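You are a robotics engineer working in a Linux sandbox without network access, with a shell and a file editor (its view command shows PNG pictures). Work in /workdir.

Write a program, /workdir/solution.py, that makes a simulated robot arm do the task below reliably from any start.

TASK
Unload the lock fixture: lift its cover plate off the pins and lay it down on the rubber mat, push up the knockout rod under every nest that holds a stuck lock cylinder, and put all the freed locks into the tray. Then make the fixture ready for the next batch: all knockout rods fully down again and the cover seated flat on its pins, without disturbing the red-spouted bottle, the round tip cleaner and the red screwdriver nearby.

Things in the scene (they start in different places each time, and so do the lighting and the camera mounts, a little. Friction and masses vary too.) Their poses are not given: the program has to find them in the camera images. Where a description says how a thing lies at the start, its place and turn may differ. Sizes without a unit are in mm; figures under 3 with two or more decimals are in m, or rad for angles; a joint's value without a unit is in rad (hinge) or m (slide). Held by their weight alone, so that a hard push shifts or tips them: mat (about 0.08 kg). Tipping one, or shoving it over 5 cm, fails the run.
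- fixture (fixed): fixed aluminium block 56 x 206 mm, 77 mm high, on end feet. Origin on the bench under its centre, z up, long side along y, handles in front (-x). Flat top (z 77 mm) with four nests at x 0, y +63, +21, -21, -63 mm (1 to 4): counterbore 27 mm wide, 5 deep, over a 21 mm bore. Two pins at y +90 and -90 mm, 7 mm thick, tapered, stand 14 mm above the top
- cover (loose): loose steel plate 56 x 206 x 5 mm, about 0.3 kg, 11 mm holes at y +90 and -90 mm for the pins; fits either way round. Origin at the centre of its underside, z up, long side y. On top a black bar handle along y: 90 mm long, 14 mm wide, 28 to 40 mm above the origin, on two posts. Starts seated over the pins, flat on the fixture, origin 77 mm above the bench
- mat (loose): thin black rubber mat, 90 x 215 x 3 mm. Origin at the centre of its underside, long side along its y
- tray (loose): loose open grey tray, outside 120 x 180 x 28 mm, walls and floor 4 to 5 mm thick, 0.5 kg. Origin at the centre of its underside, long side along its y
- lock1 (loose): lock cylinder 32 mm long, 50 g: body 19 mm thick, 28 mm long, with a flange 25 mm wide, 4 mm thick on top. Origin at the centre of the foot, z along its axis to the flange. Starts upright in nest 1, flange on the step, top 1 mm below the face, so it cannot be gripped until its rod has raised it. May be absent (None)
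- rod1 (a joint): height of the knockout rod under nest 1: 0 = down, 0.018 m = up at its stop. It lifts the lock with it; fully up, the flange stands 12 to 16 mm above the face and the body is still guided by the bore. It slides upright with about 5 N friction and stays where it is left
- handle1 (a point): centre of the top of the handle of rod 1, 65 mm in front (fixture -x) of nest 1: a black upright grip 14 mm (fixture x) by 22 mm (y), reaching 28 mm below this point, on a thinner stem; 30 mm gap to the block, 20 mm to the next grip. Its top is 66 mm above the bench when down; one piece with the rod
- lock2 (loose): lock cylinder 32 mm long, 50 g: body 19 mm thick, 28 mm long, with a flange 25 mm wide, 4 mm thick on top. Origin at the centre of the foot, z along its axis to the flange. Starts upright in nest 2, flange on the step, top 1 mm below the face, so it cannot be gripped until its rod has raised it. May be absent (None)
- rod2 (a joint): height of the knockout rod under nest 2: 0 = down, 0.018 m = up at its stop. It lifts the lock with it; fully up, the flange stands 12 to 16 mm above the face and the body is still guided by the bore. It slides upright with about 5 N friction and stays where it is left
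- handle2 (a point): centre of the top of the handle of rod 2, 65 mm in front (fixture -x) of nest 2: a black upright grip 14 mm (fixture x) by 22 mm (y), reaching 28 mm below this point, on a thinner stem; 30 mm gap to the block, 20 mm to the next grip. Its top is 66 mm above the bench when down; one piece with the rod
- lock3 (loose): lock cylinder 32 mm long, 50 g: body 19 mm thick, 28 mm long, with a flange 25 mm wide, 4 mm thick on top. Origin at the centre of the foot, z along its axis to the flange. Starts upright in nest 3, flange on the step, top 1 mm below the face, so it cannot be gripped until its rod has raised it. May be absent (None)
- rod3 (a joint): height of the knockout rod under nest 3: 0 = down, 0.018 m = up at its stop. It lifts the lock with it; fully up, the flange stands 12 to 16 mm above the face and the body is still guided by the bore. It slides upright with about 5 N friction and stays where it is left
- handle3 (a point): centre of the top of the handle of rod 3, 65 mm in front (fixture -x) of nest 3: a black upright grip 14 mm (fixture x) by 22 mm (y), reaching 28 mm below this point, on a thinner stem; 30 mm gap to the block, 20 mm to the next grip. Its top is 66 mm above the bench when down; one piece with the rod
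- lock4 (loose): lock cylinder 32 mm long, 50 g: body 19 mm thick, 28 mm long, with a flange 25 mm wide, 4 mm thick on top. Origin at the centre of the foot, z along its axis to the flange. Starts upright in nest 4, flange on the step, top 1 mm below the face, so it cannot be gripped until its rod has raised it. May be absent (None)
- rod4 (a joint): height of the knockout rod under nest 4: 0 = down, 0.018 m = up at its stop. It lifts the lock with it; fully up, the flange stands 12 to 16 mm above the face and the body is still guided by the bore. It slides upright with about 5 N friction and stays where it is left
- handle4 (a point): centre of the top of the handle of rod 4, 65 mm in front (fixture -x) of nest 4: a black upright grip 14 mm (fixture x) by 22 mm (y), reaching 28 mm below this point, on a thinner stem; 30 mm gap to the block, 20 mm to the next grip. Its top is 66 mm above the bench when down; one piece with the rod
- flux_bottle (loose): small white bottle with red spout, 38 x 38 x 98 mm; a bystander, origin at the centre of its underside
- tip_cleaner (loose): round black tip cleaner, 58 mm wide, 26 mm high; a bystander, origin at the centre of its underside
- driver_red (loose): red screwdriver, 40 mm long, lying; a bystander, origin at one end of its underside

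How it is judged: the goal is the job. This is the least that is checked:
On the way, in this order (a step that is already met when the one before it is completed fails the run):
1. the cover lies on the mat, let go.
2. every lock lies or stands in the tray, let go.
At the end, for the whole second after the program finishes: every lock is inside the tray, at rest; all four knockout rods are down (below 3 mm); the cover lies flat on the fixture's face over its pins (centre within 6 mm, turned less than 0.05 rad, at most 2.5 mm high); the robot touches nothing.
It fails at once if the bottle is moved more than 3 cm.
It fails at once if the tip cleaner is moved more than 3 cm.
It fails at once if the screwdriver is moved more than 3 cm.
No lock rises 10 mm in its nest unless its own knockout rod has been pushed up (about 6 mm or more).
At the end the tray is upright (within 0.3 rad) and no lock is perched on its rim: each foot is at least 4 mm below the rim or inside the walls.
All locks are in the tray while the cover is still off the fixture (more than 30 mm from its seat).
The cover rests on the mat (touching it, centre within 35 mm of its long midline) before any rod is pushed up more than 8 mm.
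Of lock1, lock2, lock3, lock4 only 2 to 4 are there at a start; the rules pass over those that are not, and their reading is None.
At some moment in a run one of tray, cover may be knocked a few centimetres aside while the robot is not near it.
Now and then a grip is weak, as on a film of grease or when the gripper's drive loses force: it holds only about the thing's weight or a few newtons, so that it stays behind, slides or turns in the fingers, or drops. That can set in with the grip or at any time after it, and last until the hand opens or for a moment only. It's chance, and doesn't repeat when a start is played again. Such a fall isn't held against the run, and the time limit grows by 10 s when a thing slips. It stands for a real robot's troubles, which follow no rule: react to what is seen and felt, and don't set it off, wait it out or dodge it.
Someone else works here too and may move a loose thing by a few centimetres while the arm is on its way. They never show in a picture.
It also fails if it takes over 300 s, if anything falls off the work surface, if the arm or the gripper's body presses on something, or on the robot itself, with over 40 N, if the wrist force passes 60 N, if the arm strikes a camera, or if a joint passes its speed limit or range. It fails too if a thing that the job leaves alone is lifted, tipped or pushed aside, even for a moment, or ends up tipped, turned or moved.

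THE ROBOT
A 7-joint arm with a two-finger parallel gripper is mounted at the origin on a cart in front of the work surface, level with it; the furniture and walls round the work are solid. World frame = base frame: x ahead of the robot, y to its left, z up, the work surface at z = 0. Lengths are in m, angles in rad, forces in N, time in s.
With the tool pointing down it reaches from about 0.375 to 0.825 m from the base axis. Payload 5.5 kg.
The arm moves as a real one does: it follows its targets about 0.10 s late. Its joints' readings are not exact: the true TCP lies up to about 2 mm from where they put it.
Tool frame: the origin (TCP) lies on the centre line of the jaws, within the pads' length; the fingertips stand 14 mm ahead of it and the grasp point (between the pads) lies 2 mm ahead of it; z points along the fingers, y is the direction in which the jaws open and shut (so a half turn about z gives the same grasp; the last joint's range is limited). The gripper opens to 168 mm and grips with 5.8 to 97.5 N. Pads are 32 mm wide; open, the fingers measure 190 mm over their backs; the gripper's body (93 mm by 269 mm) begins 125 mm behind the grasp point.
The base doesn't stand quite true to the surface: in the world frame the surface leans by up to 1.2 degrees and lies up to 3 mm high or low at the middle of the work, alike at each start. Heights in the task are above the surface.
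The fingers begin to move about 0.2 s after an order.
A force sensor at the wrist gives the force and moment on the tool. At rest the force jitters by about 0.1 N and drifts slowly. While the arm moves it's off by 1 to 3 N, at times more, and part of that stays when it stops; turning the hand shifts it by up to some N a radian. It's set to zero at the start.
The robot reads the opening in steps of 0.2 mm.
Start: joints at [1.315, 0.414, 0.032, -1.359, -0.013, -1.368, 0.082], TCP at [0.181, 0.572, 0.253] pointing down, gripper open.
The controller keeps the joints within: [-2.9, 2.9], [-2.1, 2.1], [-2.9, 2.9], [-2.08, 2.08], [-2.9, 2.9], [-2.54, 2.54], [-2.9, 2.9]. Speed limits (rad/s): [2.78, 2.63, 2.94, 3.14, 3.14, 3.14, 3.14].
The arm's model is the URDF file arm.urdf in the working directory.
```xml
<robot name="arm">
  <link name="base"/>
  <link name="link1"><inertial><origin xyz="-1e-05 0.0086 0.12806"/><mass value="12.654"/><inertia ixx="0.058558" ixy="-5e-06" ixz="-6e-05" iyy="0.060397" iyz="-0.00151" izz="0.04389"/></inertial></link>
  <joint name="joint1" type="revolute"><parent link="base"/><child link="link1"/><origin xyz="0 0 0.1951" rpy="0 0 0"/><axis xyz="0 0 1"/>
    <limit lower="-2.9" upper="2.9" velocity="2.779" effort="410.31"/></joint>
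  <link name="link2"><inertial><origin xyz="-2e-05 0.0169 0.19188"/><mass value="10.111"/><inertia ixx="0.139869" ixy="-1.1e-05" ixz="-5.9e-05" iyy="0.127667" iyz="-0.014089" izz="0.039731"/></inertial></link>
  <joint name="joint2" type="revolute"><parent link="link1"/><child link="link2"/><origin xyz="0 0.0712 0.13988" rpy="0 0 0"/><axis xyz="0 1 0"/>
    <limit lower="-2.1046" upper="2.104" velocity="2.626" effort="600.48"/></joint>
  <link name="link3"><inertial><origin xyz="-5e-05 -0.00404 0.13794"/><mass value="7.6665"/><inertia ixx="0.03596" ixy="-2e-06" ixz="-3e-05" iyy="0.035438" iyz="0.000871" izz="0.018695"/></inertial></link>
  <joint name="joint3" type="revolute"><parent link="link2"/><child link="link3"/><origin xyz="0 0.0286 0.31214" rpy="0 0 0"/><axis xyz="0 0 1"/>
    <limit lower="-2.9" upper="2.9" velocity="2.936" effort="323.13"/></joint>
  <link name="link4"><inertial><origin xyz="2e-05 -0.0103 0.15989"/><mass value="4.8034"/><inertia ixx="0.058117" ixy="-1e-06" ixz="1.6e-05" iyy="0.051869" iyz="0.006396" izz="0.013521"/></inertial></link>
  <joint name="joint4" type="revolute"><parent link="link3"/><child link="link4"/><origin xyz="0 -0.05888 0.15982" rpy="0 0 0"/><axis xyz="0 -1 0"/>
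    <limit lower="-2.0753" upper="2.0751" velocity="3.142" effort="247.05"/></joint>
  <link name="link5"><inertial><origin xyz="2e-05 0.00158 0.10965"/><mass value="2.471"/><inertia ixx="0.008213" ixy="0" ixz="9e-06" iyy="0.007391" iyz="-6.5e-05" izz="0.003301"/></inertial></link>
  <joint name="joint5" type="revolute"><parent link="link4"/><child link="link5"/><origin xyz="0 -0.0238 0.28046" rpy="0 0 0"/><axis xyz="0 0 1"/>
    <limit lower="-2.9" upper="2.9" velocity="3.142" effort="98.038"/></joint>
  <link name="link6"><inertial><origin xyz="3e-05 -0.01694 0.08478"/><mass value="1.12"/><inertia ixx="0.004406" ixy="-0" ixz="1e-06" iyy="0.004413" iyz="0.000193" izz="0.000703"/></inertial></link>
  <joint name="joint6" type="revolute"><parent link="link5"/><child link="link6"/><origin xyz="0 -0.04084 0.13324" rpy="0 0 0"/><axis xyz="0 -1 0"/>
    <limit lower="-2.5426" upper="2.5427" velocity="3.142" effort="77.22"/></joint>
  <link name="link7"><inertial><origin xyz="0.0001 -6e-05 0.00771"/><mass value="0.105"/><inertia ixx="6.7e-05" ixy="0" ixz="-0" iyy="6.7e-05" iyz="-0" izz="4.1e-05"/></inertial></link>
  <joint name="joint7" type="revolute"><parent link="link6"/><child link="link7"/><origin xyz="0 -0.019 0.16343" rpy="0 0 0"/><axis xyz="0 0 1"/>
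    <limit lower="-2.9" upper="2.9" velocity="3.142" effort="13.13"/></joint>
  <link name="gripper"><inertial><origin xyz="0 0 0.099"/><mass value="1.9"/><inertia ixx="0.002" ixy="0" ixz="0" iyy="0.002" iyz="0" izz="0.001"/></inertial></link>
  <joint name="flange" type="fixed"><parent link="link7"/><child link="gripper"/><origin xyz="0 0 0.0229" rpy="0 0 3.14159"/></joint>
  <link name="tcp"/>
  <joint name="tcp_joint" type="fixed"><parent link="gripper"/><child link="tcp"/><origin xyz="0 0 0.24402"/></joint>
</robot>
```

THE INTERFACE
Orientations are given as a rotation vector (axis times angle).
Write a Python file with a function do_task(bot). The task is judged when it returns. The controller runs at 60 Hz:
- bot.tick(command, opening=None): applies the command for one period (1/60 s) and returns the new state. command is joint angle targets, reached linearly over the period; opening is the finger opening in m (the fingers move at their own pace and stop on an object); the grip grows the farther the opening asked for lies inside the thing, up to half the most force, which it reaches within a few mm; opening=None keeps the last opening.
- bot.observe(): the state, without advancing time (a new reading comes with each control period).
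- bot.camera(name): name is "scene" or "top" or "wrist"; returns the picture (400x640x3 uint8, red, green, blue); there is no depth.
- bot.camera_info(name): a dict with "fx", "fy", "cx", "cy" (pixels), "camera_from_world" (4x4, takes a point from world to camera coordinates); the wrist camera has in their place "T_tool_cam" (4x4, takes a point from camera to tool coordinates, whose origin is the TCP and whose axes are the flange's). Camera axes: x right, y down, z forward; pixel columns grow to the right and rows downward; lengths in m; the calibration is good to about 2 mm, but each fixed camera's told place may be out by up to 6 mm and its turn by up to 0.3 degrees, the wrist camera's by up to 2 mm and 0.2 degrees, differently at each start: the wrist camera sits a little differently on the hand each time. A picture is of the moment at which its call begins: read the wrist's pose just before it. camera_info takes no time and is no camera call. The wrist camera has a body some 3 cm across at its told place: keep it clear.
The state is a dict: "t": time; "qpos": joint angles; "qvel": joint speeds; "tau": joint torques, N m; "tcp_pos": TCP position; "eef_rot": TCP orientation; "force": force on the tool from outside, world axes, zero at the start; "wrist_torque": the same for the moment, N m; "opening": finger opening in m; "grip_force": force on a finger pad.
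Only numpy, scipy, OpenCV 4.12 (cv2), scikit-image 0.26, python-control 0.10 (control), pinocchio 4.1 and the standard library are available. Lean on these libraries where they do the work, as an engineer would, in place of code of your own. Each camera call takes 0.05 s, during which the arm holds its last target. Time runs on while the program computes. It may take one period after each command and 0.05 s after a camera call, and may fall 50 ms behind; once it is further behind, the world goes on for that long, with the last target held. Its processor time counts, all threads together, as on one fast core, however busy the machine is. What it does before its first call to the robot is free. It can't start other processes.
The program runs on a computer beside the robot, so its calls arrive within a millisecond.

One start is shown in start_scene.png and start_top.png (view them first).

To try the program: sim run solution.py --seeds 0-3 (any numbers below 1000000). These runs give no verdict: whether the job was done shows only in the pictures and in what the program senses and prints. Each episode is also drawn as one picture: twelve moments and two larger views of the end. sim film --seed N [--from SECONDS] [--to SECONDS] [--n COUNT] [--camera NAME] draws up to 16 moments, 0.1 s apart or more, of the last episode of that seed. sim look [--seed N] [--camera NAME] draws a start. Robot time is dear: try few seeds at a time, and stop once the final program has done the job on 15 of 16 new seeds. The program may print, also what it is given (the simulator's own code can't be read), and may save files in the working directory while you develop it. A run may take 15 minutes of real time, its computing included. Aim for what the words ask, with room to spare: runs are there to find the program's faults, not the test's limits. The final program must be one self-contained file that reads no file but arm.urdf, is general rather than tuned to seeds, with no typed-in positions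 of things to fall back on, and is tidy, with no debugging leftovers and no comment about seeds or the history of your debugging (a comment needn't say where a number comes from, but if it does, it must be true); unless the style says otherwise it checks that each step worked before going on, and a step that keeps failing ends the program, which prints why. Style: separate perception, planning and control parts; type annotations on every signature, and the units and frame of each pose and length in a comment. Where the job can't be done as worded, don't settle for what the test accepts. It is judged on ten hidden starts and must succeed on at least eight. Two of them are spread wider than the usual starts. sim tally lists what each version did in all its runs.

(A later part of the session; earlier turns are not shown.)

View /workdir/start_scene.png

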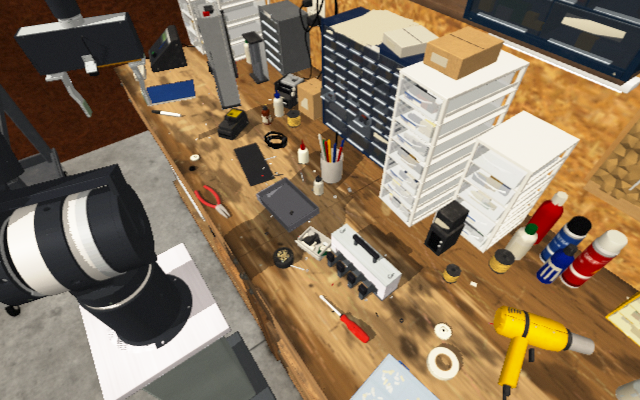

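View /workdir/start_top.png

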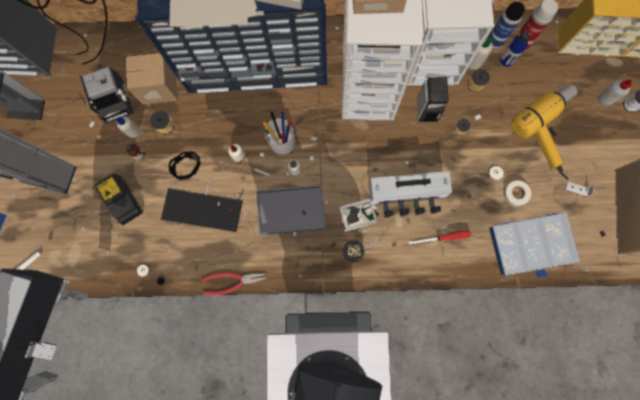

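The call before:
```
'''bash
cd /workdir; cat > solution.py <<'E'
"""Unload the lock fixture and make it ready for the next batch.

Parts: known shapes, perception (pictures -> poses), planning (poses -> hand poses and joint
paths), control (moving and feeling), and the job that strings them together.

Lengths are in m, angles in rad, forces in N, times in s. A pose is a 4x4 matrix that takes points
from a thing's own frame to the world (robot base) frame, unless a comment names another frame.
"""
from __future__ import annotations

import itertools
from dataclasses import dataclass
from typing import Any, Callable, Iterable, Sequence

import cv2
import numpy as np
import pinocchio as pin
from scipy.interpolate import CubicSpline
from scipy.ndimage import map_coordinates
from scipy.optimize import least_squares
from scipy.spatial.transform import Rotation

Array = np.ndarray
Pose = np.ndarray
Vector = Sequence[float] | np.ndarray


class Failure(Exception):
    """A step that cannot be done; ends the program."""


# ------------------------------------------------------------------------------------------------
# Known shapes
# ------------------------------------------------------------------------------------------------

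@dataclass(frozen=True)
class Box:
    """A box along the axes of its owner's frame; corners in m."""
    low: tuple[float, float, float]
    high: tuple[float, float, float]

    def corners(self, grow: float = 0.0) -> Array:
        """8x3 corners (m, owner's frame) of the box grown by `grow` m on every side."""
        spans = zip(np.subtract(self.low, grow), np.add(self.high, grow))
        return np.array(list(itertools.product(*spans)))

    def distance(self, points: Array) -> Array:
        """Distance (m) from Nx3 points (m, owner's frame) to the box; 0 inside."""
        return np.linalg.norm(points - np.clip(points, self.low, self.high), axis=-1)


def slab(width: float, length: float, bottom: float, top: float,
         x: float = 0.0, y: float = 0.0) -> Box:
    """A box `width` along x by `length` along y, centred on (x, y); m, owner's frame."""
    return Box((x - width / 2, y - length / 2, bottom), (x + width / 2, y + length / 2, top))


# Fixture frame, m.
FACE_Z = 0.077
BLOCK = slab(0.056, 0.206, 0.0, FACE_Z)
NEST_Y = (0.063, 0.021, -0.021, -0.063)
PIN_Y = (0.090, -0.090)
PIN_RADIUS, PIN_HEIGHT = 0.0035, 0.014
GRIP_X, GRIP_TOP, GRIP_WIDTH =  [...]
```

        return all(self.inverse(pose, guess) is not None for pose in (inward, at_height(tool, TRAVEL_Z)))

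    def intrusion(self, tool: Pose) -> float:
        """How far (m) the hand reaches into the margin before the furniture."""
        return max(0.0, farthest_x(tool) - (self.wall_x - WALL_MARGIN))

    def path(self, joints: Array, goal: Pose, speed: float) -> Array:
        """Joint targets (rad), one per period, to `goal` in a line that bows round the furniture.

        `speed` (m/s) is the TCP's top speed.
        """
        start, elbow = self.forward(joints), joints[2]
        turn = pin.log3(goal[:3, :3] @ start[:3, :3].T)
        shift = goal[:3, 3] - start[:3, 3]
        allowed = max(self.intrusion(start), self.intrusion(goal))
        shares, knots = np.linspace(0.0, 1.0, 13), [joints]
        for share in shares[1:]:
            tool = pose_at(start[:3, 3] + share * shift)
            tool[:3, :3] = pin.exp3(share * turn) @ start[:3, :3]
            tool = shifted(tool, x=-max(0.0, self.intrusion(tool) - allowed))
            knot = self.inverse(tool, knots[-1], elbow + share * (ELBOW - elbow))
            if knot is None:
                raise Failure(f"the way to {np.round(goal[:3, 3], 3)} is out of the arm's reach")
            knots.append(knot)
        joint_rate = np.abs(np.diff(knots, axis=0)).max() / shares[1]
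        distance = np.linalg.norm(shift)
        duration = max(1.875 * distance / speed, 1.875 * joint_rate / 1.7, 2.2 * np.sqrt(distance), 0.25)
        time = np.linspace(0.0, 1.0, int(duration * 60) + 1)[1:]
        return CubicSpline(shares, knots)(time ** 3 * (10 - 15 * time + 6 * time ** 2))

    def first_reachable(self, tools: Iterable[Pose], what: str) -> Pose:
        """The first of some tool poses that the arm reaches without touching the furniture."""
        for tool in tools:
            if self.intrusion(tool) < WALL_MARGIN and self.reachable(tool):
                return tool
        raise Failure(f"no way to reach {what}")

    def viewpoint(self, thing: Pose, back: float, yaw: float = 0.0) -> Pose:
        """Tool pose at travel height about `back` m in front of a thing, with the camera on it."""
        frame = pose_at((thing[0, 3], thing[1, 3], TRAVEL_Z), yaw)
        options = (frame @ hand_pose((-back - extra, 0.0, 0.0), 0.0, lean)
                   for lean in (0.0, -0.15, -0.3) for extra in (0.0, 0.03, 0.06))
        return self.first_reachable((tool for tool in options if not self.intrusion(tool)), "a viewpoint")

    def cover_grasp(self, cover: Pose, goal: Pose) -> Pose:
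        """Tool pose (cover frame) on the ends of the bar that serves both at `cover` and at `goal`.

        Held by the ends, the cover keeps the hand's long side parallel to the furniture.
        """
        grasps = [hand_pose((0.0, 0.0, COVER_GRASP_Z), 0.0, lean) for lean in (0.0, 0.08, 0.16, 0.24, -0.1, -0.2, -0.3)]
        grasps = [g for g in grasps if self.reachable(cover @ g) and self.intrusion(cover @ g) < WALL_MARGIN]
        if not grasps:
            raise Failure("no way to reach the cover's handle")
        return min(grasps, key=lambda g: max(self.intrusion(cover @ g), self.intrusion(goal @ g))
                   + (0.0 if self.reachable(goal @ g) else 0.015))

    def cover_release(self, goal: Pose, in_hand: Pose) -> Pose:
        """Tool pose that puts the cover (`in_hand`: its pose in the tool frame) at `goal`.

        Close to the base the cover may have to be rolled a little about its long side.
        """
        rolls = (nudged(goal, np.array([0, 0, 0.028 * roll, 0, roll, 0])) for roll in np.arange(0.0, 0.36, 0.05))
        return self.first_reachable((pose @ np.linalg.inv(in_hand) for pose in rolls), "the cover's place")

    def nest_grasp(self, fixture: Pose, nest: int) -> Pose:
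        """Tool pose (fixture frame) on a raised flange, clear of the face, the pins and the furniture."""
        heights = FACE_Z + np.linspace(0.0, PIN_HEIGHT - 0.001, 5)
        pins = np.array([(0.0, y, z) for y in PIN_Y for z in heights])
        flange = np.array([(0.0, NEST_Y[nest], FACE_Z + top - FLANGE_THICKNESS / 2) for top in RAISED_TOP])
        fingers = finger_boxes(2 * FLANGE_RADIUS, LOCK_OPENING)
        options = []
        for turn, lean in itertools.product(np.radians(np.arange(-90, 91, 5)), np.arange(0.0, 0.71, 0.1)):
            z = FACE_Z + 0.0025 + TIP_Z * np.cos(lean) + PAD_HALF_WIDTH * np.sin(lean)
            centred = hand_pose((0.0, NEST_Y[nest], z), turn, lean)
            for slide in np.arange(-0.010, 0.0101, 0.002):
                tool = shifted(centred, slide * np.cos(turn), slide * np.sin(turn))
                to_tool = np.linalg.inv(tool)
                contact = apply(to_tool, flange)
                on_pad = min(PAD_HALF_WIDTH - np.abs(contact[:, 0]).max(), TIP_Z - contact[:, 2].max())
                off_pins = min(box.distance(apply(to_tool, pins)).min() for box in fingers) - PIN_RADIUS
                margin = min(on_pad, off_pins, 0.007)
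                if margin > 0.0025:
                    cost = 0.3 * self.intrusion(fixture @ tool) - margin + 0.002 * lean + 0.0005 * abs(turn)
                    options.append((cost + 0.02 * abs(slide), fixture @ tool))
        ranked = (tool for _, tool in sorted(options, key=lambda option: option[0]))
        return np.linalg.inv(fixture) @ self.first_reachable(ranked, f"lock {nest + 1}")

    def lock_release(self, tray: Pose, taken: Sequence[Array], in_hand: Pose) -> tuple[Pose, Array]:
        """Tool pose that stands a lock (`in_hand`: its pose in the tool frame) in the tray.

        Also returns the spot (m, tray frame), chosen away from the walls and the `taken` ones.
        """
        spots = [np.array([x, y, TRAY_WALL]) for x, y in ((0, 0.048), (0, -0.048), (0.021, 0), (-0.021, 0))]
        spot = max(spots, key=lambda s: min([np.linalg.norm(s - t) for t in taken], default=0.0))
        upright = np.clip(np.arcsin(np.clip(in_hand[0, 2], -1, 1)), 0.0, 0.3)
        options = []
        for lean in upright - np.arange(0.0, 0.61, 0.1):
            turned = hand_pose((0.0, 0.0, 0.0), 0.0, lean)
            low, middle = (apply(turned @ in_hand, (0.0, 0.0, z)) for z in (0.0, LOCK_LENGTH / 2))
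            axis_z = abs((turned @ in_hand)[2, 2])
            lowest = min(low[2], 2 * middle[2] - low[2]) - FLANGE_RADIUS * np.sqrt(max(0.0, 1 - axis_z ** 2))
            options.append(shifted(turned, *(apply(tray, spot) - (middle[0], middle[1], lowest))))
        return self.first_reachable(options, "the tray"), spot


# ------------------------------------------------------------------------------------------------
# Control
# ------------------------------------------------------------------------------------------------

CREEP = 0.007  # m/s wherever the fingers or their load may meet something: the arm is very stiff
TOUCH = 3.5  # N that count as a contact
SQUEEZE = 0.012  # m by which the opening asked for lies inside a gripped thing


class Dropped(Exception):
    """The fingers have closed on nothing while they should be holding a thing."""


class Arm:
    """Moves the arm and the fingers, feels for contact, and takes the pictures."""

    def __init__(self, bot: Any, planner: Planner) -> None:
        self.bot, self.planner = bot, planner
        self.state = bot.observe()
        self.joints = np.array(self.state["qpos"], float)  # rad, as commanded
        self.opening = WIDE_OPEN  # m, as commanded
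        self.least_opening = 0.0  # m; below it, the held thing is gone
        self.mount = np.array(bot.camera_info("wrist")["T_tool_cam"], float)  # camera -> tool frame

    @property
    def tool(self) -> Pose:
        """Measured tool pose."""
        return self.planner.forward(np.array(self.state["qpos"], float))

    @property
    def target(self) -> Pose:
        """Commanded tool pose."""
        return self.planner.forward(self.joints)

    def tick(self) -> None:
        self.state = self.bot.tick(self.joints, self.opening)

    def check_hold(self) -> None:
        if self.state["opening"] < self.least_opening:
            self.least_opening = 0.0
            raise Dropped

    def aim(self, tool: Pose) -> None:
        """Command a tool pose next to the last one for one period."""
        joints = self.planner.inverse(tool, self.joints)
        if joints is None:
            raise Failure(f"{np.round(tool[:3, 3], 3)} is out of the arm's reach")
        self.joints = joints
        self.tick()

    def settle(self, tolerance: float = 0.0007) -> None:
        """Wait, for a second at most, until the TCP rests within `tolerance` m of its target."""
        for _ in range(60):
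            self.tick()
            error = np.linalg.norm(self.tool[:3, 3] - self.target[:3, 3])
            if error < tolerance and np.abs(self.state["qvel"]).max() < 0.01:
                break

    def force(self) -> Array:
        """Force (N, world) on the tool, averaged over a tenth of a second at rest."""
        readings = []
        for _ in range(6):
            self.tick()
            readings.append(np.array(self.state["force"]))
        return np.mean(readings, axis=0)

    def move(self, goal: Pose, speed: float = 0.45) -> None:
        """Move the tool through free space to `goal`, at up to `speed` m/s."""
        path = self.planner.path(self.joints, goal, speed)
        for i, self.joints in enumerate(path):
            self.tick()
            if self.state["opening"] < self.least_opening:
                self.brake(path[i:])
                break
        self.check_hold()

    def brake(self, path: Array) -> None:
        """Come to rest along the remainder of a joint path (rad)."""
        steps = np.cumsum(np.linspace(1.0, 0.0, 18))
        for step in np.minimum(steps, len(path) - 1):
            self.joints = np.array([np.interp(step, np.arange(len(path)), joint) for joint in path.T])
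            self.tick()

    def rise(self, z: float = TRAVEL_Z) -> None:
        """Move straight up to world height `z` (m) if the TCP is below it."""
        if self.target[2, 3] < z - 0.002:
            self.move(at_height(self.target, z), 0.2)

    def travel(self, goal: Pose, z: float = TRAVEL_Z) -> None:
        """Go up, across at world height `z` (m), and down to `goal`."""
        self.rise(z)
        self.move(at_height(goal, max(z, goal[2, 3])))
        if goal[2, 3] < z:
            self.move(goal, 0.2)
        self.settle()

    def creep(self, to_z: float, limit: float = TOUCH, speed: float = CREEP, zero: Array | None = None) -> bool:
        """Move straight to world height `to_z` (m), yielding sideways; True if stopped by contact.

        A contact is a force of `limit` N against the motion, counted from the reading `zero`.
        """
        zero = self.force() if zero is None else zero
        tool = self.target
        sign = np.sign(to_z - tool[2, 3])
        heights = np.append(np.arange(tool[2, 3], to_z, sign * speed / 60), [to_z] * 12)
        for z in heights:
            force = np.array(self.state["force"]) - zero
            if -sign * force[2] > limit:
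                self.aim(at_height(tool, self.tool[2, 3] - sign * 0.001))
                self.force()
                return True
            tool = self.give_way(at_height(tool, z), force)
            self.aim(tool)
            self.check_hold()
        return False

    @staticmethod
    def give_way(tool: Pose, force: Array) -> Pose:
        """`tool` moved for one period with the sideways part of `force` (N, world)."""
        push = force[:2] - np.clip(force[:2], -2.5, 2.5)
        return shifted(tool, *np.clip(0.0005 * push, -0.006, 0.006) / 60)

    def grip(self, width: float, slack: float = 0.004) -> bool:
        """Close on a thing `width` m wide, letting it centre the hand; True if it is held."""
        zero, tool = self.force(), self.target
        self.least_opening, firm = 0.0, 0
        self.opening = min(self.opening, width + 2 * slack)
        for _ in range(150):
            self.opening = max(self.opening - 0.02 / 60, width - slack - SQUEEZE, 0.0)
            tool = self.give_way(tool, np.array(self.state["force"]) - zero)
            self.aim(tool)
            firm += self.opening < width - slack - 0.004
            if firm > 30:
                break
        held = abs(self.state["opening"] - width) < slack and self.state["grip_force"] > 0.1
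        self.least_opening = width - slack - SQUEEZE / 2 if held else 0.0
        return held

    def set_fingers(self, opening: float, wait: bool = True) -> None:
        """Let go, and bring the fingers to `opening` (m)."""
        self.opening, self.least_opening = opening, 0.0
        for _ in range(120 if wait else 0):
            self.tick()
            if abs(self.state["opening"] - opening) < 0.001:
                break

    def look(self) -> View:
        """A wrist picture, taken at rest."""
        self.settle(0.002)
        self.state = self.bot.observe()
        tool, opening = self.tool, self.state["opening"]
        view = View(self.bot.camera("wrist"), self.bot.camera_info("wrist"), tool @ self.mount)
        view.hide_hand(tool, opening)
        return view

    def look_from(self, name: str) -> View:
        """A picture from a fixed camera."""
        info = self.bot.camera_info(name)
        return View(self.bot.camera(name), info, np.linalg.inv(info["camera_from_world"]))


# ------------------------------------------------------------------------------------------------
# The job
# ------------------------------------------------------------------------------------------------

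TRIES = 5
# Expected errors of a pose: along x, y, z (m) and about them (rad), in the thing's frame.
ROUGH = (0.005, 0.005, 0.005, 0.015, 0.010, 0.03)
IN_PLANE = (0.002, 0.002, 0.0002, 1e-4, 1e-4, 0.003)
HELD = (0.004, 0.001, 0.006, 0.03, 0.05, 0.02)


class Job:
    """The steps of the job, each checked, and what is known about the things on the bench."""

    def __init__(self, bot: Any) -> None:
        self.planner = Planner()
        self.arm = Arm(bot, self.planner)
        self.bench = Bench()
        self.fixture = self.cover = self.mat = self.tray = np.eye(4)  # world poses, set by survey()
        self.taken: list[Array] = []  # spots that hold a lock; m, tray frame

    def say(self, text: str) -> None:
        print(f"{self.arm.state['t']:6.1f} s  {text}")

    def run(self) -> None:
        self.survey()
        self.move_cover("on the mat", self.lies_on_mat, self.lay_on_mat, lambda: self.mat)
        nests = self.inspect_fixture()
        for nest in nests:
            self.unload(nest)
        for nest in nests:
            self.lower_rod(nest)
        self.move_cover("seated", self.is_seated, self.seat_cover, self.seat)
        self.say("done")

    # Finding things

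    def survey(self) -> None:
        """Find the fixture, the mat, the tray and the furniture from above."""
        view = self.arm.look_from("top")
        workspace, half = pose_at((0.55, 0.0, 0.0)), (0.24, 0.56)  # what the arm reaches; m, world
        found = []
        for name, template, turn, boxes in (("fixture", CLOSED_FIXTURE_TEMPLATE, np.pi, [BLOCK]),
                                            ("mat", MAT_TEMPLATE, np.pi / 2, [MAT]),
                                            ("tray", TRAY_TEMPLATE, np.pi / 2, [])):
            pose, quality = locate(view, template, workspace, half, turn)
            if quality < 0.3:
                raise Failure(f"the {name} is not to be seen")
            view.hide(pose, boxes)
            found.append(pose)
        self.fixture, self.mat, self.tray = found
        self.cover = self.seat()
        self.planner.wall_x = self.fixture[0, 3] + room_behind(view, self.fixture)
        self.say(f"{self.planner.wall_x - self.fixture[0, 3]:.3f} m of room behind the fixture")

    def seat(self) -> Pose:
        """Pose of the cover when it is seated."""
        return self.fixture @ pose_at((0.0, 0.0, FACE_Z))

    def refind(self, view: View, template: Template, last: Pose) -> Pose | None:
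        """Pose of a thing on the bench that may have been moved a little from `last`."""
        pose, quality = locate(view, template, self.bench.rest(last), (0.064, 0.064), 0.4)
        return pose if quality > 0.45 else None

    def find_cover(self) -> None:
        """Look at the cover where it was last known to be."""
        self.arm.set_fingers(WIDE_OPEN, wait=False)
        self.arm.travel(self.planner.viewpoint(self.cover, 0.05, yaw_of(self.cover)))
        view = self.arm.look()
        pose, _ = locate(view, COVER_TEMPLATE, self.cover, (0.064, 0.064), 0.4)
        fit = fit_pose([view], cover_outlines, pose, ROUGH)
        if fit.support < 0.5:
            raise Failure("the cover is not to be seen")
        self.cover = facing_out(fit.pose)

    def inspect_fixture(self) -> list[int]:
        """Measure the open fixture and the wrist camera's place; returns the nests with a lock.

        Pictures at three turns of the hand give the camera's place across the hand, and a touch on
        the face its place along it.
        """
        arm, views = self.arm, []
        arm.set_fingers(WIDE_OPEN, wait=False)
        for turn in (0.8, -0.8, 0.0):
            arm.travel(self.fixture @ hand_pose((-0.075, 0.0, TRAVEL_Z), turn))
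            views.append(arm.look())
        fit = fit_pose(views, fixture_outlines, self.fixture, ROUGH, mount_spread=0.002)
        if fit.support < 0.6:
            raise Failure("the open fixture is not to be seen")
        arm.mount[:3, 3] += fit.mount_shift
        for view in views:
            view.camera = view.tool @ arm.mount
        nests = [nest for nest in range(4) if holds_lock(views, fit.pose, nest)]
        self.say(f"locks in nests {[nest + 1 for nest in nests]}")

        arm.set_fingers(0.0, wait=False)
        touches = (fit.pose @ hand_pose((0.0, 0.0, FACE_Z + TIP_Z * np.cos(lean) + PAD_HALF_WIDTH * np.sin(lean)), 0.0, lean)
                   for lean in (0.0, 0.1, 0.2, 0.3))
        touch = self.planner.first_reachable(sorted(touches, key=self.planner.intrusion), "the fixture")
        arm.move(at_height(touch, TRAVEL_Z))
        arm.set_fingers(0.0)
        arm.travel(shifted(touch, z=0.007))
        if not arm.creep(touch[2, 3] - 0.007):
            raise Failure("the fixture's face is not where it was seen")
        error = arm.tool[2, 3] - touch[2, 3]
        arm.mount[2, 3] -= error
        self.fixture = shifted(fit.pose, z=error)
        self.bench.points["fixture"] = self.fixture[:3, 3]
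        return nests

    def fixture_from_here(self) -> Pose:
        """The fixture's pose as seen from the present posture, whose joint errors then cancel."""
        fit = fit_pose([self.arm.look()], fixture_outlines, self.fixture, IN_PLANE, windows=(4, 2.5))
        return fit.pose if fit.support > 0.6 and gap(fit.pose, self.fixture) < 0.003 else self.fixture

    # The cover

    def move_cover(self, state: str, arrived: Callable[[], bool], put_down: Callable[[Pose], None],
                   goal: Callable[[], Pose]) -> None:
        """Pick the cover up wherever it is and put it down, until it is seen to have `arrived`."""
        self.find_cover()
        if "fixture" not in self.bench.points:
            self.fixture = self.cover @ pose_at((0.0, 0.0, -FACE_Z))
            self.bench.points["fixture"] = self.fixture[:3, 3]
        for _ in range(TRIES):
            try:
                put_down(self.pick_cover(facing_out(goal())))
            except Dropped:
                self.say("the cover is not in the fingers")
                self.cover = facing_out(pose_at(self.arm.tool[:3, 3], yaw_of(self.arm.tool)))
            self.arm.rise()
            self.find_cover()
            if arrived():
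                self.say(f"the cover is {state}")
                return
        raise Failure(f"the cover is not {state} after {TRIES} tries")

    def pick_cover(self, goal: Pose) -> Pose:
        """Lift the cover to travel height; returns its pose in the tool frame."""
        arm = self.arm
        grasp = self.planner.cover_grasp(self.cover, goal)
        arm.set_fingers(COVER_OPENING, wait=False)
        arm.travel(shifted(self.cover @ grasp, z=0.036), min(TRAVEL_Z, arm.target[2, 3]))
        view = arm.look()
        fit = fit_pose([view], cover_outlines, self.cover, HELD)
        if fit.support < 0.5:
            raise Dropped
        tool = self.cover @ grasp
        arm.creep(tool[2, 3] + 0.008, speed=0.02)
        arm.creep(tool[2, 3])
        if not arm.grip(BAR_LENGTH):
            raise Dropped
        in_hand = np.linalg.inv(arm.tool) @ self.cover
        arm.creep(tool[2, 3] + PIN_HEIGHT + 0.006, limit=20.0, speed=0.015)
        arm.rise()
        return in_hand

    def cover_in_hand(self, view: View, last: Pose) -> Pose:
        """The held cover's pose in the tool frame, which it may have slid away from (`last`)."""
        starts = (shifted(view.tool @ last, z=-slide) for slide in (0.0, 0.010, 0.020))
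        fit = max((fit_pose([view], cover_outlines, start, HELD, windows=(5, 2.5, 2.5)) for start in starts),
                  key=lambda f: f.support)
        self.arm.check_hold()
        return np.linalg.inv(view.tool) @ fit.pose if fit.support > 0.45 else last

    def lay_on_mat(self, in_hand: Pose) -> None:
        """Carry the cover (`in_hand`: its pose in the tool frame) to the mat and let it go there."""
        arm = self.arm

        def release() -> Pose:
            return self.planner.cover_release(shifted(facing_out(self.bench.rest(self.mat)), z=MAT.high[2]), in_hand)

        def look() -> float:
            nonlocal in_hand
            view = arm.look()
            in_hand = self.cover_in_hand(view, in_hand)
            view.hide(view.tool @ in_hand, [PLATE], 0.003)
            before, found = self.mat, self.refind(view, MAT_TEMPLATE, self.mat)
            self.mat = before if found is None else found
            return np.inf if found is None else gap(before, found)

        for _ in range(TRIES):
            over = at_height(release(), TRAVEL_Z)
            arm.travel(self.planner.first_reachable([shifted(over, x=-back) for back in (0.04, 0.02, 0.0)], "the mat"))
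            if look() < np.inf:
                arm.travel(shifted(release(), z=0.05))
                if look() < 0.008:
                    break
        else:
            raise Failure("the mat is not to be seen")
        tool = release()
        arm.move(shifted(tool, z=0.016), 0.15)
        arm.settle()
        if arm.creep(tool[2, 3] - 0.02):
            self.bench.points["mat"] = np.append(self.mat[:2, 3], self.bench.height(self.mat[:3, 3]) + arm.tool[2, 3] - tool[2, 3])
        self.cover = arm.tool @ in_hand
        arm.set_fingers(COVER_OPENING)

    def lies_on_mat(self) -> bool:
        view = self.arm.look()
        view.hide(self.cover, [PLATE, BAR])
        mat = self.refind(view, MAT_TEMPLATE, self.mat)
        if mat is None:
            return False
        self.mat = mat
        x, y, z = (np.linalg.inv(mat) @ self.cover)[:3, 3]
        return abs(x) < 0.017 and abs(y) < 0.03 and z < 0.014 and tilt_of(self.cover) < 0.07

    def seat_cover(self, in_hand: Pose) -> None:
        """Carry the cover (`in_hand`: its pose in the tool frame) over the pins and let it down."""
        arm = self.arm
        for dx, dy in ((0, 0), (0, 0), (0.002, 0), (-0.002, 0), (0, 0.002), (0, -0.002)):
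            over = at_height(self.planner.cover_release(self.seat(), in_hand), TRAVEL_Z)
            arm.travel(shifted(over, x=-0.05))
            view = arm.look()
            in_hand = self.cover_in_hand(view, in_hand)
            tool = self.planner.cover_release(shifted(self.seat(), dx, dy), in_hand)
            arm.travel(shifted(tool, z=PIN_HEIGHT + 0.008))
            arm.creep(tool[2, 3] - 0.006, limit=7.0, speed=0.006)
            if arm.tool[2, 3] < tool[2, 3] + 0.004:
                break
            self.say("the cover has caught on a pin")
        self.cover = arm.tool @ in_hand
        arm.set_fingers(COVER_OPENING)

    def is_seated(self) -> bool:
        offset = np.linalg.inv(self.seat()) @ self.cover
        return (np.linalg.norm(offset[:2, 3]) < 0.004 and offset[2, 3] < 0.003
                and abs(yaw_of(offset)) < 0.035 and abs(offset[2, 1]) < 0.03)

    # The rods and the locks

    def raise_rod(self, nest: int) -> None:
        """Take a rod's grip by its sides and pull it up until its stop is felt."""
        arm = self.arm
        grasp = hand_pose((GRIP_X, NEST_Y[nest], GRIP_TOP - 0.006), 0.0)  # fixture frame
        opening = GRIP_WIDTH + 0.009
        for _ in range(TRIES):
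            arm.set_fingers(opening, wait=False)
            arm.travel(shifted(self.fixture @ grasp, z=0.045))
            arm.set_fingers(opening)
            tool = self.fixture_from_here() @ grasp
            arm.move(shifted(tool, z=0.026), 0.1)
            arm.settle()
            zero, at_stop = arm.force(), False
            if not arm.creep(tool[2, 3] + 0.015, zero=zero):
                arm.move(tool, 0.04)
                if arm.grip(GRIP_WIDTH):
                    try:
                        at_stop = arm.creep(tool[2, 3] + ROD_STROKE + 0.014, limit=14.0, zero=zero)
                    except Dropped:
                        pass
            arm.set_fingers(opening)
            arm.move(shifted(tool, z=0.05), 0.08)
            if at_stop:
                return
            self.say(f"rod {nest + 1} has not reached its stop")
        raise Failure(f"rod {nest + 1} does not come up")

    def lower_rod(self, nest: int) -> None:
        """Press a rod's grip down with the closed fingers until it is felt to be at the bottom."""
        arm = self.arm
        down = self.fixture @ hand_pose((GRIP_X, NEST_Y[nest], GRIP_TOP + TIP_Z), 0.0)
        clear_z = down[2, 3] + ROD_STROKE + 0.012
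        arm.set_fingers(0.0, wait=False)
        for limit in (12.0, 18.0, 24.0):
            arm.travel(at_height(down, clear_z), clear_z if gap(arm.target, down) < 0.14 else TRAVEL_Z)
            arm.set_fingers(0.0)
            arm.move(shifted(down, z=ROD_STROKE + 0.003), 0.05)
            if arm.creep(down[2, 3] - 0.010, limit=limit) and abs(arm.tool[2, 3] - down[2, 3]) < 0.002:
                self.say(f"rod {nest + 1} is down")
                return
        raise Failure(f"rod {nest + 1} does not go down")

    def unload(self, nest: int) -> None:
        """Free the lock in a nest and bring it to the tray."""
        self.raise_rod(nest)
        self.put_in_tray(self.pick_from_nest(nest))
        self.say(f"lock {nest + 1} is in the tray")

    def pick_from_nest(self, nest: int) -> Pose:
        """Lift a raised lock to travel height; returns its pose in the tool frame."""
        arm = self.arm
        grasp = self.planner.nest_grasp(self.fixture, nest)
        arm.set_fingers(LOCK_OPENING, wait=False)
        arm.travel(shifted(self.fixture @ grasp, z=0.03), self.fixture[2, 3] + 0.13)
        fixture = self.fixture_from_here()
        tool = fixture @ grasp
        arm.move(shifted(tool, z=0.018), 0.1)
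        arm.settle()
        arm.creep(tool[2, 3])
        if not arm.grip(2 * FLANGE_RADIUS):
            raise Dropped
        lock = fixture @ pose_at((0.0, NEST_Y[nest], FACE_Z + np.mean(RAISED_TOP) - LOCK_LENGTH))
        in_hand = np.linalg.inv(arm.tool) @ lock
        arm.creep(tool[2, 3] + 0.024, limit=15.0, speed=0.02)
        arm.rise()
        return in_hand

    def put_in_tray(self, in_hand: Pose) -> None:
        """Carry a lock (`in_hand`: its pose in the tool frame) to the tray and let it go inside."""
        arm = self.arm
        for height in (0.11, 0.05) * TRIES:
            tool, spot = self.planner.lock_release(self.bench.rest(self.tray), self.taken, in_hand)
            arm.travel(shifted(tool, z=height), tool[2, 3] + 0.11)
            before, found = self.tray, self.refind(arm.look(), TRAY_TEMPLATE, self.tray)
            if found is not None:
                self.tray = found
                if height < 0.1 and gap(before, found) < 0.008:
                    break
        else:
            raise Failure("the tray is not to be seen")
        arm.move(shifted(tool, z=0.010), 0.1)
        arm.settle(0.002)
        arm.creep(tool[2, 3] - 0.012, limit=2.5)
        arm.set_fingers(LOCK_OPENING)
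        self.taken.append(spot)


def do_task(bot: Any) -> None:
    """Do the job, or print why it had to stop."""
    try:
        Job(bot).run()
    except Failure as failure:
        print(f"stopped: {failure}")
E
cat > dev/hooks.py <<'E'

# ---- dev hooks
import pickle, time, traceback
np.set_printoptions(precision=4,suppress=True,linewidth=200)
SH=[];LOG=[];EV=[];CUR={}
def P(p): return '(%.1f %.1f %.1f | %.3f %.3f %.3f)'%(*(p[:3,3]*1000),*Rotation.from_matrix(p[:3,:3]).as_euler('ZYX'))
def dbg(*a): EV.append('%6.1f '%CUR['arm'].state['t']+' '.join(map(str,a)))
_l=Arm.look
def look(s):
    v=_l(s); v.idx=len(SH); SH.append(('%d %.1f'%(len(SH),s.state['t']),'w',s.bot.camera_info('wrist'),v.tool,dict(s.state,mount=s.mount.copy()),v.rgb.astype('u1'))); return v
Arm.look=look
_lf=Arm.look_from
def look_from(s,n):
    v=_lf(s,n); v.idx=len(SH); SH.append(('%d %.1f'%(len(SH),s.state['t']),n,s.bot.camera_info(n),None,s.state,v.rgb.astype('u1'))); return v
Arm.look_from=look_from
_t=Arm.tick
def tick(s):
    CUR['arm']=s; _t(s); LOG.append((s.joints.copy(),s.state))
    if 'inject' in globals(): inject(s)
Arm.tick=tick
_f=fit_pose
def fit_pose(v,o,st,*a,**k):
    r=_f(v,o,st,*a,**k); dbg('fit',[x.idx for x in v],o.__name__[:5],P(r.pose),'sup %.2f'%r.support,'d',(r.pose[:3,3]-st[:3,3])*1000, r.mount_shift*1000 if len(v)>2 else ''); return r
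_lo=locate
def locate(v,t,*a):
    r=_lo(v,t,*a); dbg('locate',v.idx,[k for k,x in globals().items() if x is t][0][:5],P(r[0]),'q %.2f'%r[1]); return r
_k=keyway_contrast
def keyway_contrast(v,c):
    r=_k(v,c); dbg('key',v.idx,'%.2f'%r); return r
_c=Arm.creep
def creep(s,z,*a,**k):
    n=len(LOG); z0=s.tool[2,3]; r=_c(s,z,*a,**k); F=np.array([l[1]['force'] for l in LOG[n:]]); dbg('creep %.1f->%.1f at %.1f'%(z0*1e3,z*1e3,s.tool[2,3]*1e3),r,'Fmax',np.abs(F).max(0).round(1),'open %.1f'%(s.state['opening']*1e3)); return r
Arm.creep=creep
_g=Arm.grip
def grip(s,*a,**k):
    n=len(LOG); p=s.tool; r=_g(s,*a,**k); F=np.array([l[1]['force'] for l in LOG[n:]]); dbg('grip',r,P(p),'moved',((np.linalg.inv(p)@s.tool)[:3,3]*1e3).round(1),'Fmax',np.abs(F).max(0).round(1),'open %.1f f %.1f'%(s.state['opening']*1e3,s.state['grip_force'])); return r
Arm.grip=grip
_s=Job.say
def say(s,t): _s(s,t); dbg('SAY',t)
Job.say=say
_d=do_task
def do_task(bot):
    class B:
        def __getattr__(s,n): return getattr(bot,n)
    _i=Arm.__init__
    def init(s,*a): _i(s,*a); CUR['arm']=s
    Arm.__init__=init
    try: _d(bot)
    except Exception: print(traceback.format_exc())
    tag='%d'%(time.time()%1e6*10)+'_%d'%(bot.camera_info('top')['cx']*100)
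    print('log',tag); pickle.dump((SH,LOG),open(f'dev/logs/{tag}.pkl','wb')); open(f'dev/logs/{tag}.txt','w').write('\n'.join(EV)+'\n')
E
mkdir -p dev/logs; cat > dev/run.sh <<'E'
cd /workdir; cat solution.py dev/hooks.py $2 > dev/dbg.py; sim run dev/dbg.py --seeds $1
E
cat > dev/t.py <<'E'
import sys;sys.path.insert(0,'.')
from solution import *
import pickle,time
np.set_printoptions(precision=4,suppress=True,linewidth=200)
def P(p): return '(%.1f %.1f %.1f | %.3f %.3f %.3f)'%(*(p[:3,3]*1000),*Rotation.from_matrix(p[:3,:3]).as_euler('ZYX'))
ci=pickle.load(open('dev/p0.pkl','rb'))['top'][0]
ims=[]
for i in [1,2,3,4]+list(range(7,31)):
    im=cv2.imread(f'pics/look_{i}.png'); t=time.time()
    v=View(im[...,::-1],ci,np.linalg.inv(ci['camera_from_world'])); o=[]
    for T,tu,b in ((CLOSED_FIXTURE_TEMPLATE,np.pi,BLOCK),(MAT_TEMPLATE,np.pi/2,MAT),(TRAY_TEMPLATE,np.pi/2,TRAY)):
        p,q=locate(v,T,pose_at((.55,0,0)),(.24,.56),tu); v.hide(p,[b]); o.append((p,q))
        cv2.polylines(im,[np.round(v.project(apply(p,b.corners()[[1,3,7,5]]))).astype(int)],1,(0,255,0))
    r=room_behind(v,o[0][0]); print(i,P(o[0][0]),[round(x[1],2) for x in o],r,round(time.time()-t,2))
    cv2.polylines(im,[np.round(v.project(np.array([[o[0][0][0,3]+r,y,0] for y in (0,-.4)]))).astype(int)],1,(0,0,255))
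    ims.append(im[90:310,100:560])
cv2.imwrite('m2.png',np.vstack([np.hstack(ims[i:i+4]) for i in range(0,28,4)]))
sh=pickle.load(open('dev/p2.pkl','rb'))[0]
def V(i):
    s=sh[i];v=View(s[-1],s[2],s[3]@s[2]['T_tool_cam']);v.hide_hand(s[3],s[4]['opening']);return v
F=pose_at((.6208,-.1959,.0033),-.256);C=shifted(F,z=.077)
for ii in ([0],[1],[2],[3],[0,1,2]):
    t=time.time();f=fit_pose([V(i) for i in ii],cover_outlines,C,ROUGH,.002 if len(ii)>1 else 1e-6);print(ii,P(f.pose),f.support,f.mount_shift,time.time()-t)
for i in (4,5):
    v=V(i);f=fit_pose([v],cover_outlines,v.tool@np.linalg.inv(hand_pose((0,0,.03),0,.1)),HELD);print(i,P(np.linalg.inv(f.pose)@v.tool),f.support)
for i in (8,9,10,12,13,14):
    v=V(i);f=fit_pose([v],fixture_outlines,F,ROUGH);print(i,P(f.pose),f.support,[round(keyway_contrast(v,apply(f.pose,(0,y,.076))),2) for y in NEST_Y])
pl=Planner()
for x,yaw in ((.55,0),(.58,-.2),(.62,-.25),(.62,0),(.64,-.3),(.64,.2),(.66,-.3),(.66,0),(.67,-.15)):
  pl.wall_x=.745;F=pose_at((x,-.2,0),yaw);t=time.time()
  print(x,yaw)
  for n in (0,1,3):
    g=pl.nest_grasp(F,n);print('   ',n,P(g),round(.745-farthest_x(F@g),3),round(time.time()-t,2))
E
python dev/t.py
```

View /workdir/m2.png

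```text
1 (496.0 -306.0 0.0 | -0.342 0.000 0.000) [0.63, 0.94, 0.86] 0.232 1.38
2 (554.0 -214.0 0.0 | 0.118 0.000 0.000) [0.64, 0.96, 0.84] 0.20800000000000002 1.12
3 (628.0 -194.0 0.0 | -0.262 0.000 0.000) [0.64, 0.94, 0.91] 0.12 1.09
4 (542.0 -258.0 0.0 | -0.042 0.000 0.000) [0.57, 0.93, 0.87] 0.2 1.09
7 (574.0 -248.0 0.0 | -0.242 0.000 0.000) [0.63, 0.96, 0.87] 0.148 1.11
8 (600.0 -238.0 0.0 | -0.162 0.000 0.000) [0.67, 0.88, 0.93] 0.128 1.09
9 (596.0 -274.0 0.0 | -0.202 0.000 0.000) [0.55, 0.86, 0.86] 0.148 1.09
10 (528.0 -250.0 0.0 | -0.222 0.000 0.000) [0.63, 0.95, 0.79] 0.228 1.07
11 (536.0 -212.0 0.0 | 0.118 0.000 0.000) [0.68, 0.94, 0.94] 0.2 1.1
12 (606.0 -258.0 0.0 | -0.062 0.000 0.000) [0.59, 0.94, 0.89] 0.116 1.13
13 (632.0 -272.0 0.0 | -0.142 0.000 0.000) [0.63, 0.83, 0.94] 0.116 1.12
14 (570.0 -248.0 0.0 | 2.798 0.000 0.000) [0.58, 0.96, 0.82] 0.14 1.13
15 (556.0 -188.0 0.0 | -0.262 0.000 0.000) [0.61, 0.92, 0.93] 0.17200000000000001 1.11
16 (408.0 -546.0 0.0 | 0.138 0.000 0.000) [0.49, 0.93, 0.88] 0.4 1.09
17 (534.0 -254.0 0.0 | 0.038 0.000 0.000) [0.55, 0.96, 0.89] 0.184 1.11
18 (350.0 -532.0 0.0 | -3.062 0.000 0.000) [0.5, 0.82, 0.87] 0.4 1.1
19 (552.0 -264.0 0.0 | -0.202 0.000 0.000) [0.64, 0.92, 0.92] 0.184 1.13
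20 (640.0 -220.0 0.0 | -0.162 0.000 0.000) [0.58, 0.8, 0.91] 0.116 1.12
21 (474.0 -284.0 0.0 | -0.362 0.000 0.000) [0.68, 0.91, 0.92] 0.252 1.1
22 (570.0 -184.0 0.0 | -0.282 0.000 0.000) [0.65, 0.87, 0.93] 0.156 1.1
23 (394.0 -508.0 0.0 | -2.982 0.000 0.000) [0.5, 0.93, 0.87] 0.1 1.12
24 (576.0 -244.0 0.0 | -0.302 0.000 0.000) [0.64, 0.83, 0.89] 0.136 1.11
25 (518.0 -288.0 0.0 | -0.062 0.000 0.000) [0.66, 0.93, 0.94] 0.196 1.11
26 (536.0 -290.0 0.0 | -0.222 0.000 0.000) [0.62, 0.93, 0.93] 0.212 1.22
27 (624.0 -184.0 0.0 | -0.102 0.000 0.000) [0.65, 0.95, 0.85] 0.128 1.11
28 (646.0 -284.0 0.0 | -0.082 0.000 0.000) [0.55, 0.92, 0.87] 0.10400000000000001 1.11
29 (554.0 -316.0 0.0 | -0.062 0.000 0.000) [0.53, 0.91, 0.87] 0.168 1.11
30 (640.0 -196.0 0.0 | -0.222 0.000 0.000) [0.63, 0.93, 0.88] 0.10400000000000001 1.12
[0] (619.9 -193.5 80.6 | -0.258 -0.008 0.001) 0.9409090909090909 [0. 0. 0.] 0.11788439750671387
[1] (620.8 -196.0 81.0 | -0.257 -0.006 0.006) 0.9459459459459459 [ 0. -0.  0.] 0.05593585968017578
[2] (619.9 -195.0 80.5 | -0.257 -0.004 0.006) 0.9769230769230769 [0. 0. 0.] 0.07979083061218262
[3] (620.2 -194.7 80.1 | -0.254 -0.002 -0.001) 0.3987730061349693 [0. 0. 0.] 0.11560583114624023
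[0, 1, 2] (621.7 -194.2 80.5 | -0.257 -0.007 0.005) 0.9544159544159544 [ 0.0015 -0.0012  0.    ] 0.25890684127807617
4 (0.0 0.2 31.4 | -0.001 0.123 -3.133) 0.5364583333333334
5 (0.8 0.3 29.8 | -0.001 -0.108 -3.133) 0.7834394904458599
8 (620.1 -194.9 3.4 | -0.255 -0.001 0.000) 0.9135802469135802 [0.4, 0.3, 0.45, 0.46]
9 (620.3 -194.3 3.6 | -0.257 -0.002 0.011) 0.9821428571428571 [0.56, 0.46, 0.59, 0.63]
10 (620.2 -194.6 3.8 | -0.257 -0.001 0.005) 0.9642857142857143 [0.48, 0.43, 0.57, 0.35]
12 (620.0 -194.7 3.3 | -0.255 -0.000 0.000) 0.9019607843137255 [0.38, 0.42, 0.31, 0.61]
13 (621.1 -194.9 3.1 | -0.257 -0.002 -0.000) 0.85 [0.58, 0.48, 0.55, 0.6]
14 (620.5 -195.1 3.2 | -0.258 -0.001 -0.001) 1.0 [0.51, 0.4, 0.54, 0.46]
0.55 0
    0 (5.7 57.3 93.5 | -0.785 0.000 3.142) 0.061 0.3
    1 (0.0 21.0 93.5 | 0.000 0.000 3.142) 0.11 0.65
    3 (-5.7 -57.3 93.5 | -0.785 0.000 3.142) 0.072 0.95
0.58 -0.2
    0 (-5.7 57.3 93.5 | 0.785 0.000 3.142) 0.045 0.3
    1 (0.0 21.0 93.5 | 0.000 0.000 3.142) 0.074 0.67
    3 (-5.7 -57.3 93.5 | -0.785 0.000 3.142) 0.043 0.96
0.62 -0.25
    0 (-8.2 57.3 93.5 | 0.611 0.000 3.142) 0.027 0.29
    1 (0.0 21.0 93.5 | 0.000 0.000 3.142) 0.032 0.64
    3 (5.7 -57.3 93.5 | 0.785 0.000 3.142) 0.024 0.94
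0.62 0
    0 (4.2 58.8 98.6 | -0.785 -0.400 3.142) 0.029 0.31
    1 (0.0 21.0 93.5 | 0.000 0.000 3.142) 0.04 0.66
    3 (4.2 -58.8 98.6 | 0.785 -0.400 3.142) 0.029 0.96
0.64 -0.3
    0 (-8.2 57.3 95.0 | 0.611 -0.100 3.142) 0.022 0.29
    1 (-7.7 18.9 93.5 | 0.262 0.000 3.142) 0.021 0.65
    3 (5.7 -57.3 95.0 | 0.785 -0.100 3.142) 0.023 0.94
0.64 0.2
    0 (6.1 57.9 96.4 | -0.698 -0.200 3.142) 0.027 0.3
    1 (0.0 21.0 93.5 | 0.000 0.000 3.142) 0.022 0.83
    3 (-8.2 -57.3 95.0 | -0.611 -0.100 3.142) 0.016 1.4
0.66 -0.3
    0 (0.0 63.0 100.5 | 0.873 -0.700 3.142) 0.03 0.57
    1 (7.9 22.4 96.4 | 0.175 -0.200 3.142) 0.026 1.25
    3 (6.1 -57.9 96.4 | 0.698 -0.200 3.142) 0.024 1.81
0.66 0
    0 (4.9 59.6 100.1 | -0.611 -0.600 3.142) 0.028 0.29
    1 (8.0 21.0 96.4 | 0.000 -0.200 3.142) 0.034 0.63
    3 (4.9 -59.6 100.1 | 0.611 -0.600 3.142) 0.028 0.92
0.67 -0.15
    0 (0.0 63.0 100.5 | 0.785 -0.700 3.142) 0.02 0.29
    1 (6.0 21.5 96.4 | 0.087 -0.200 3.142) 0.022 0.64
    3 (2.8 -60.2 100.1 | 0.785 -0.600 3.142) 0.026 0.94
```

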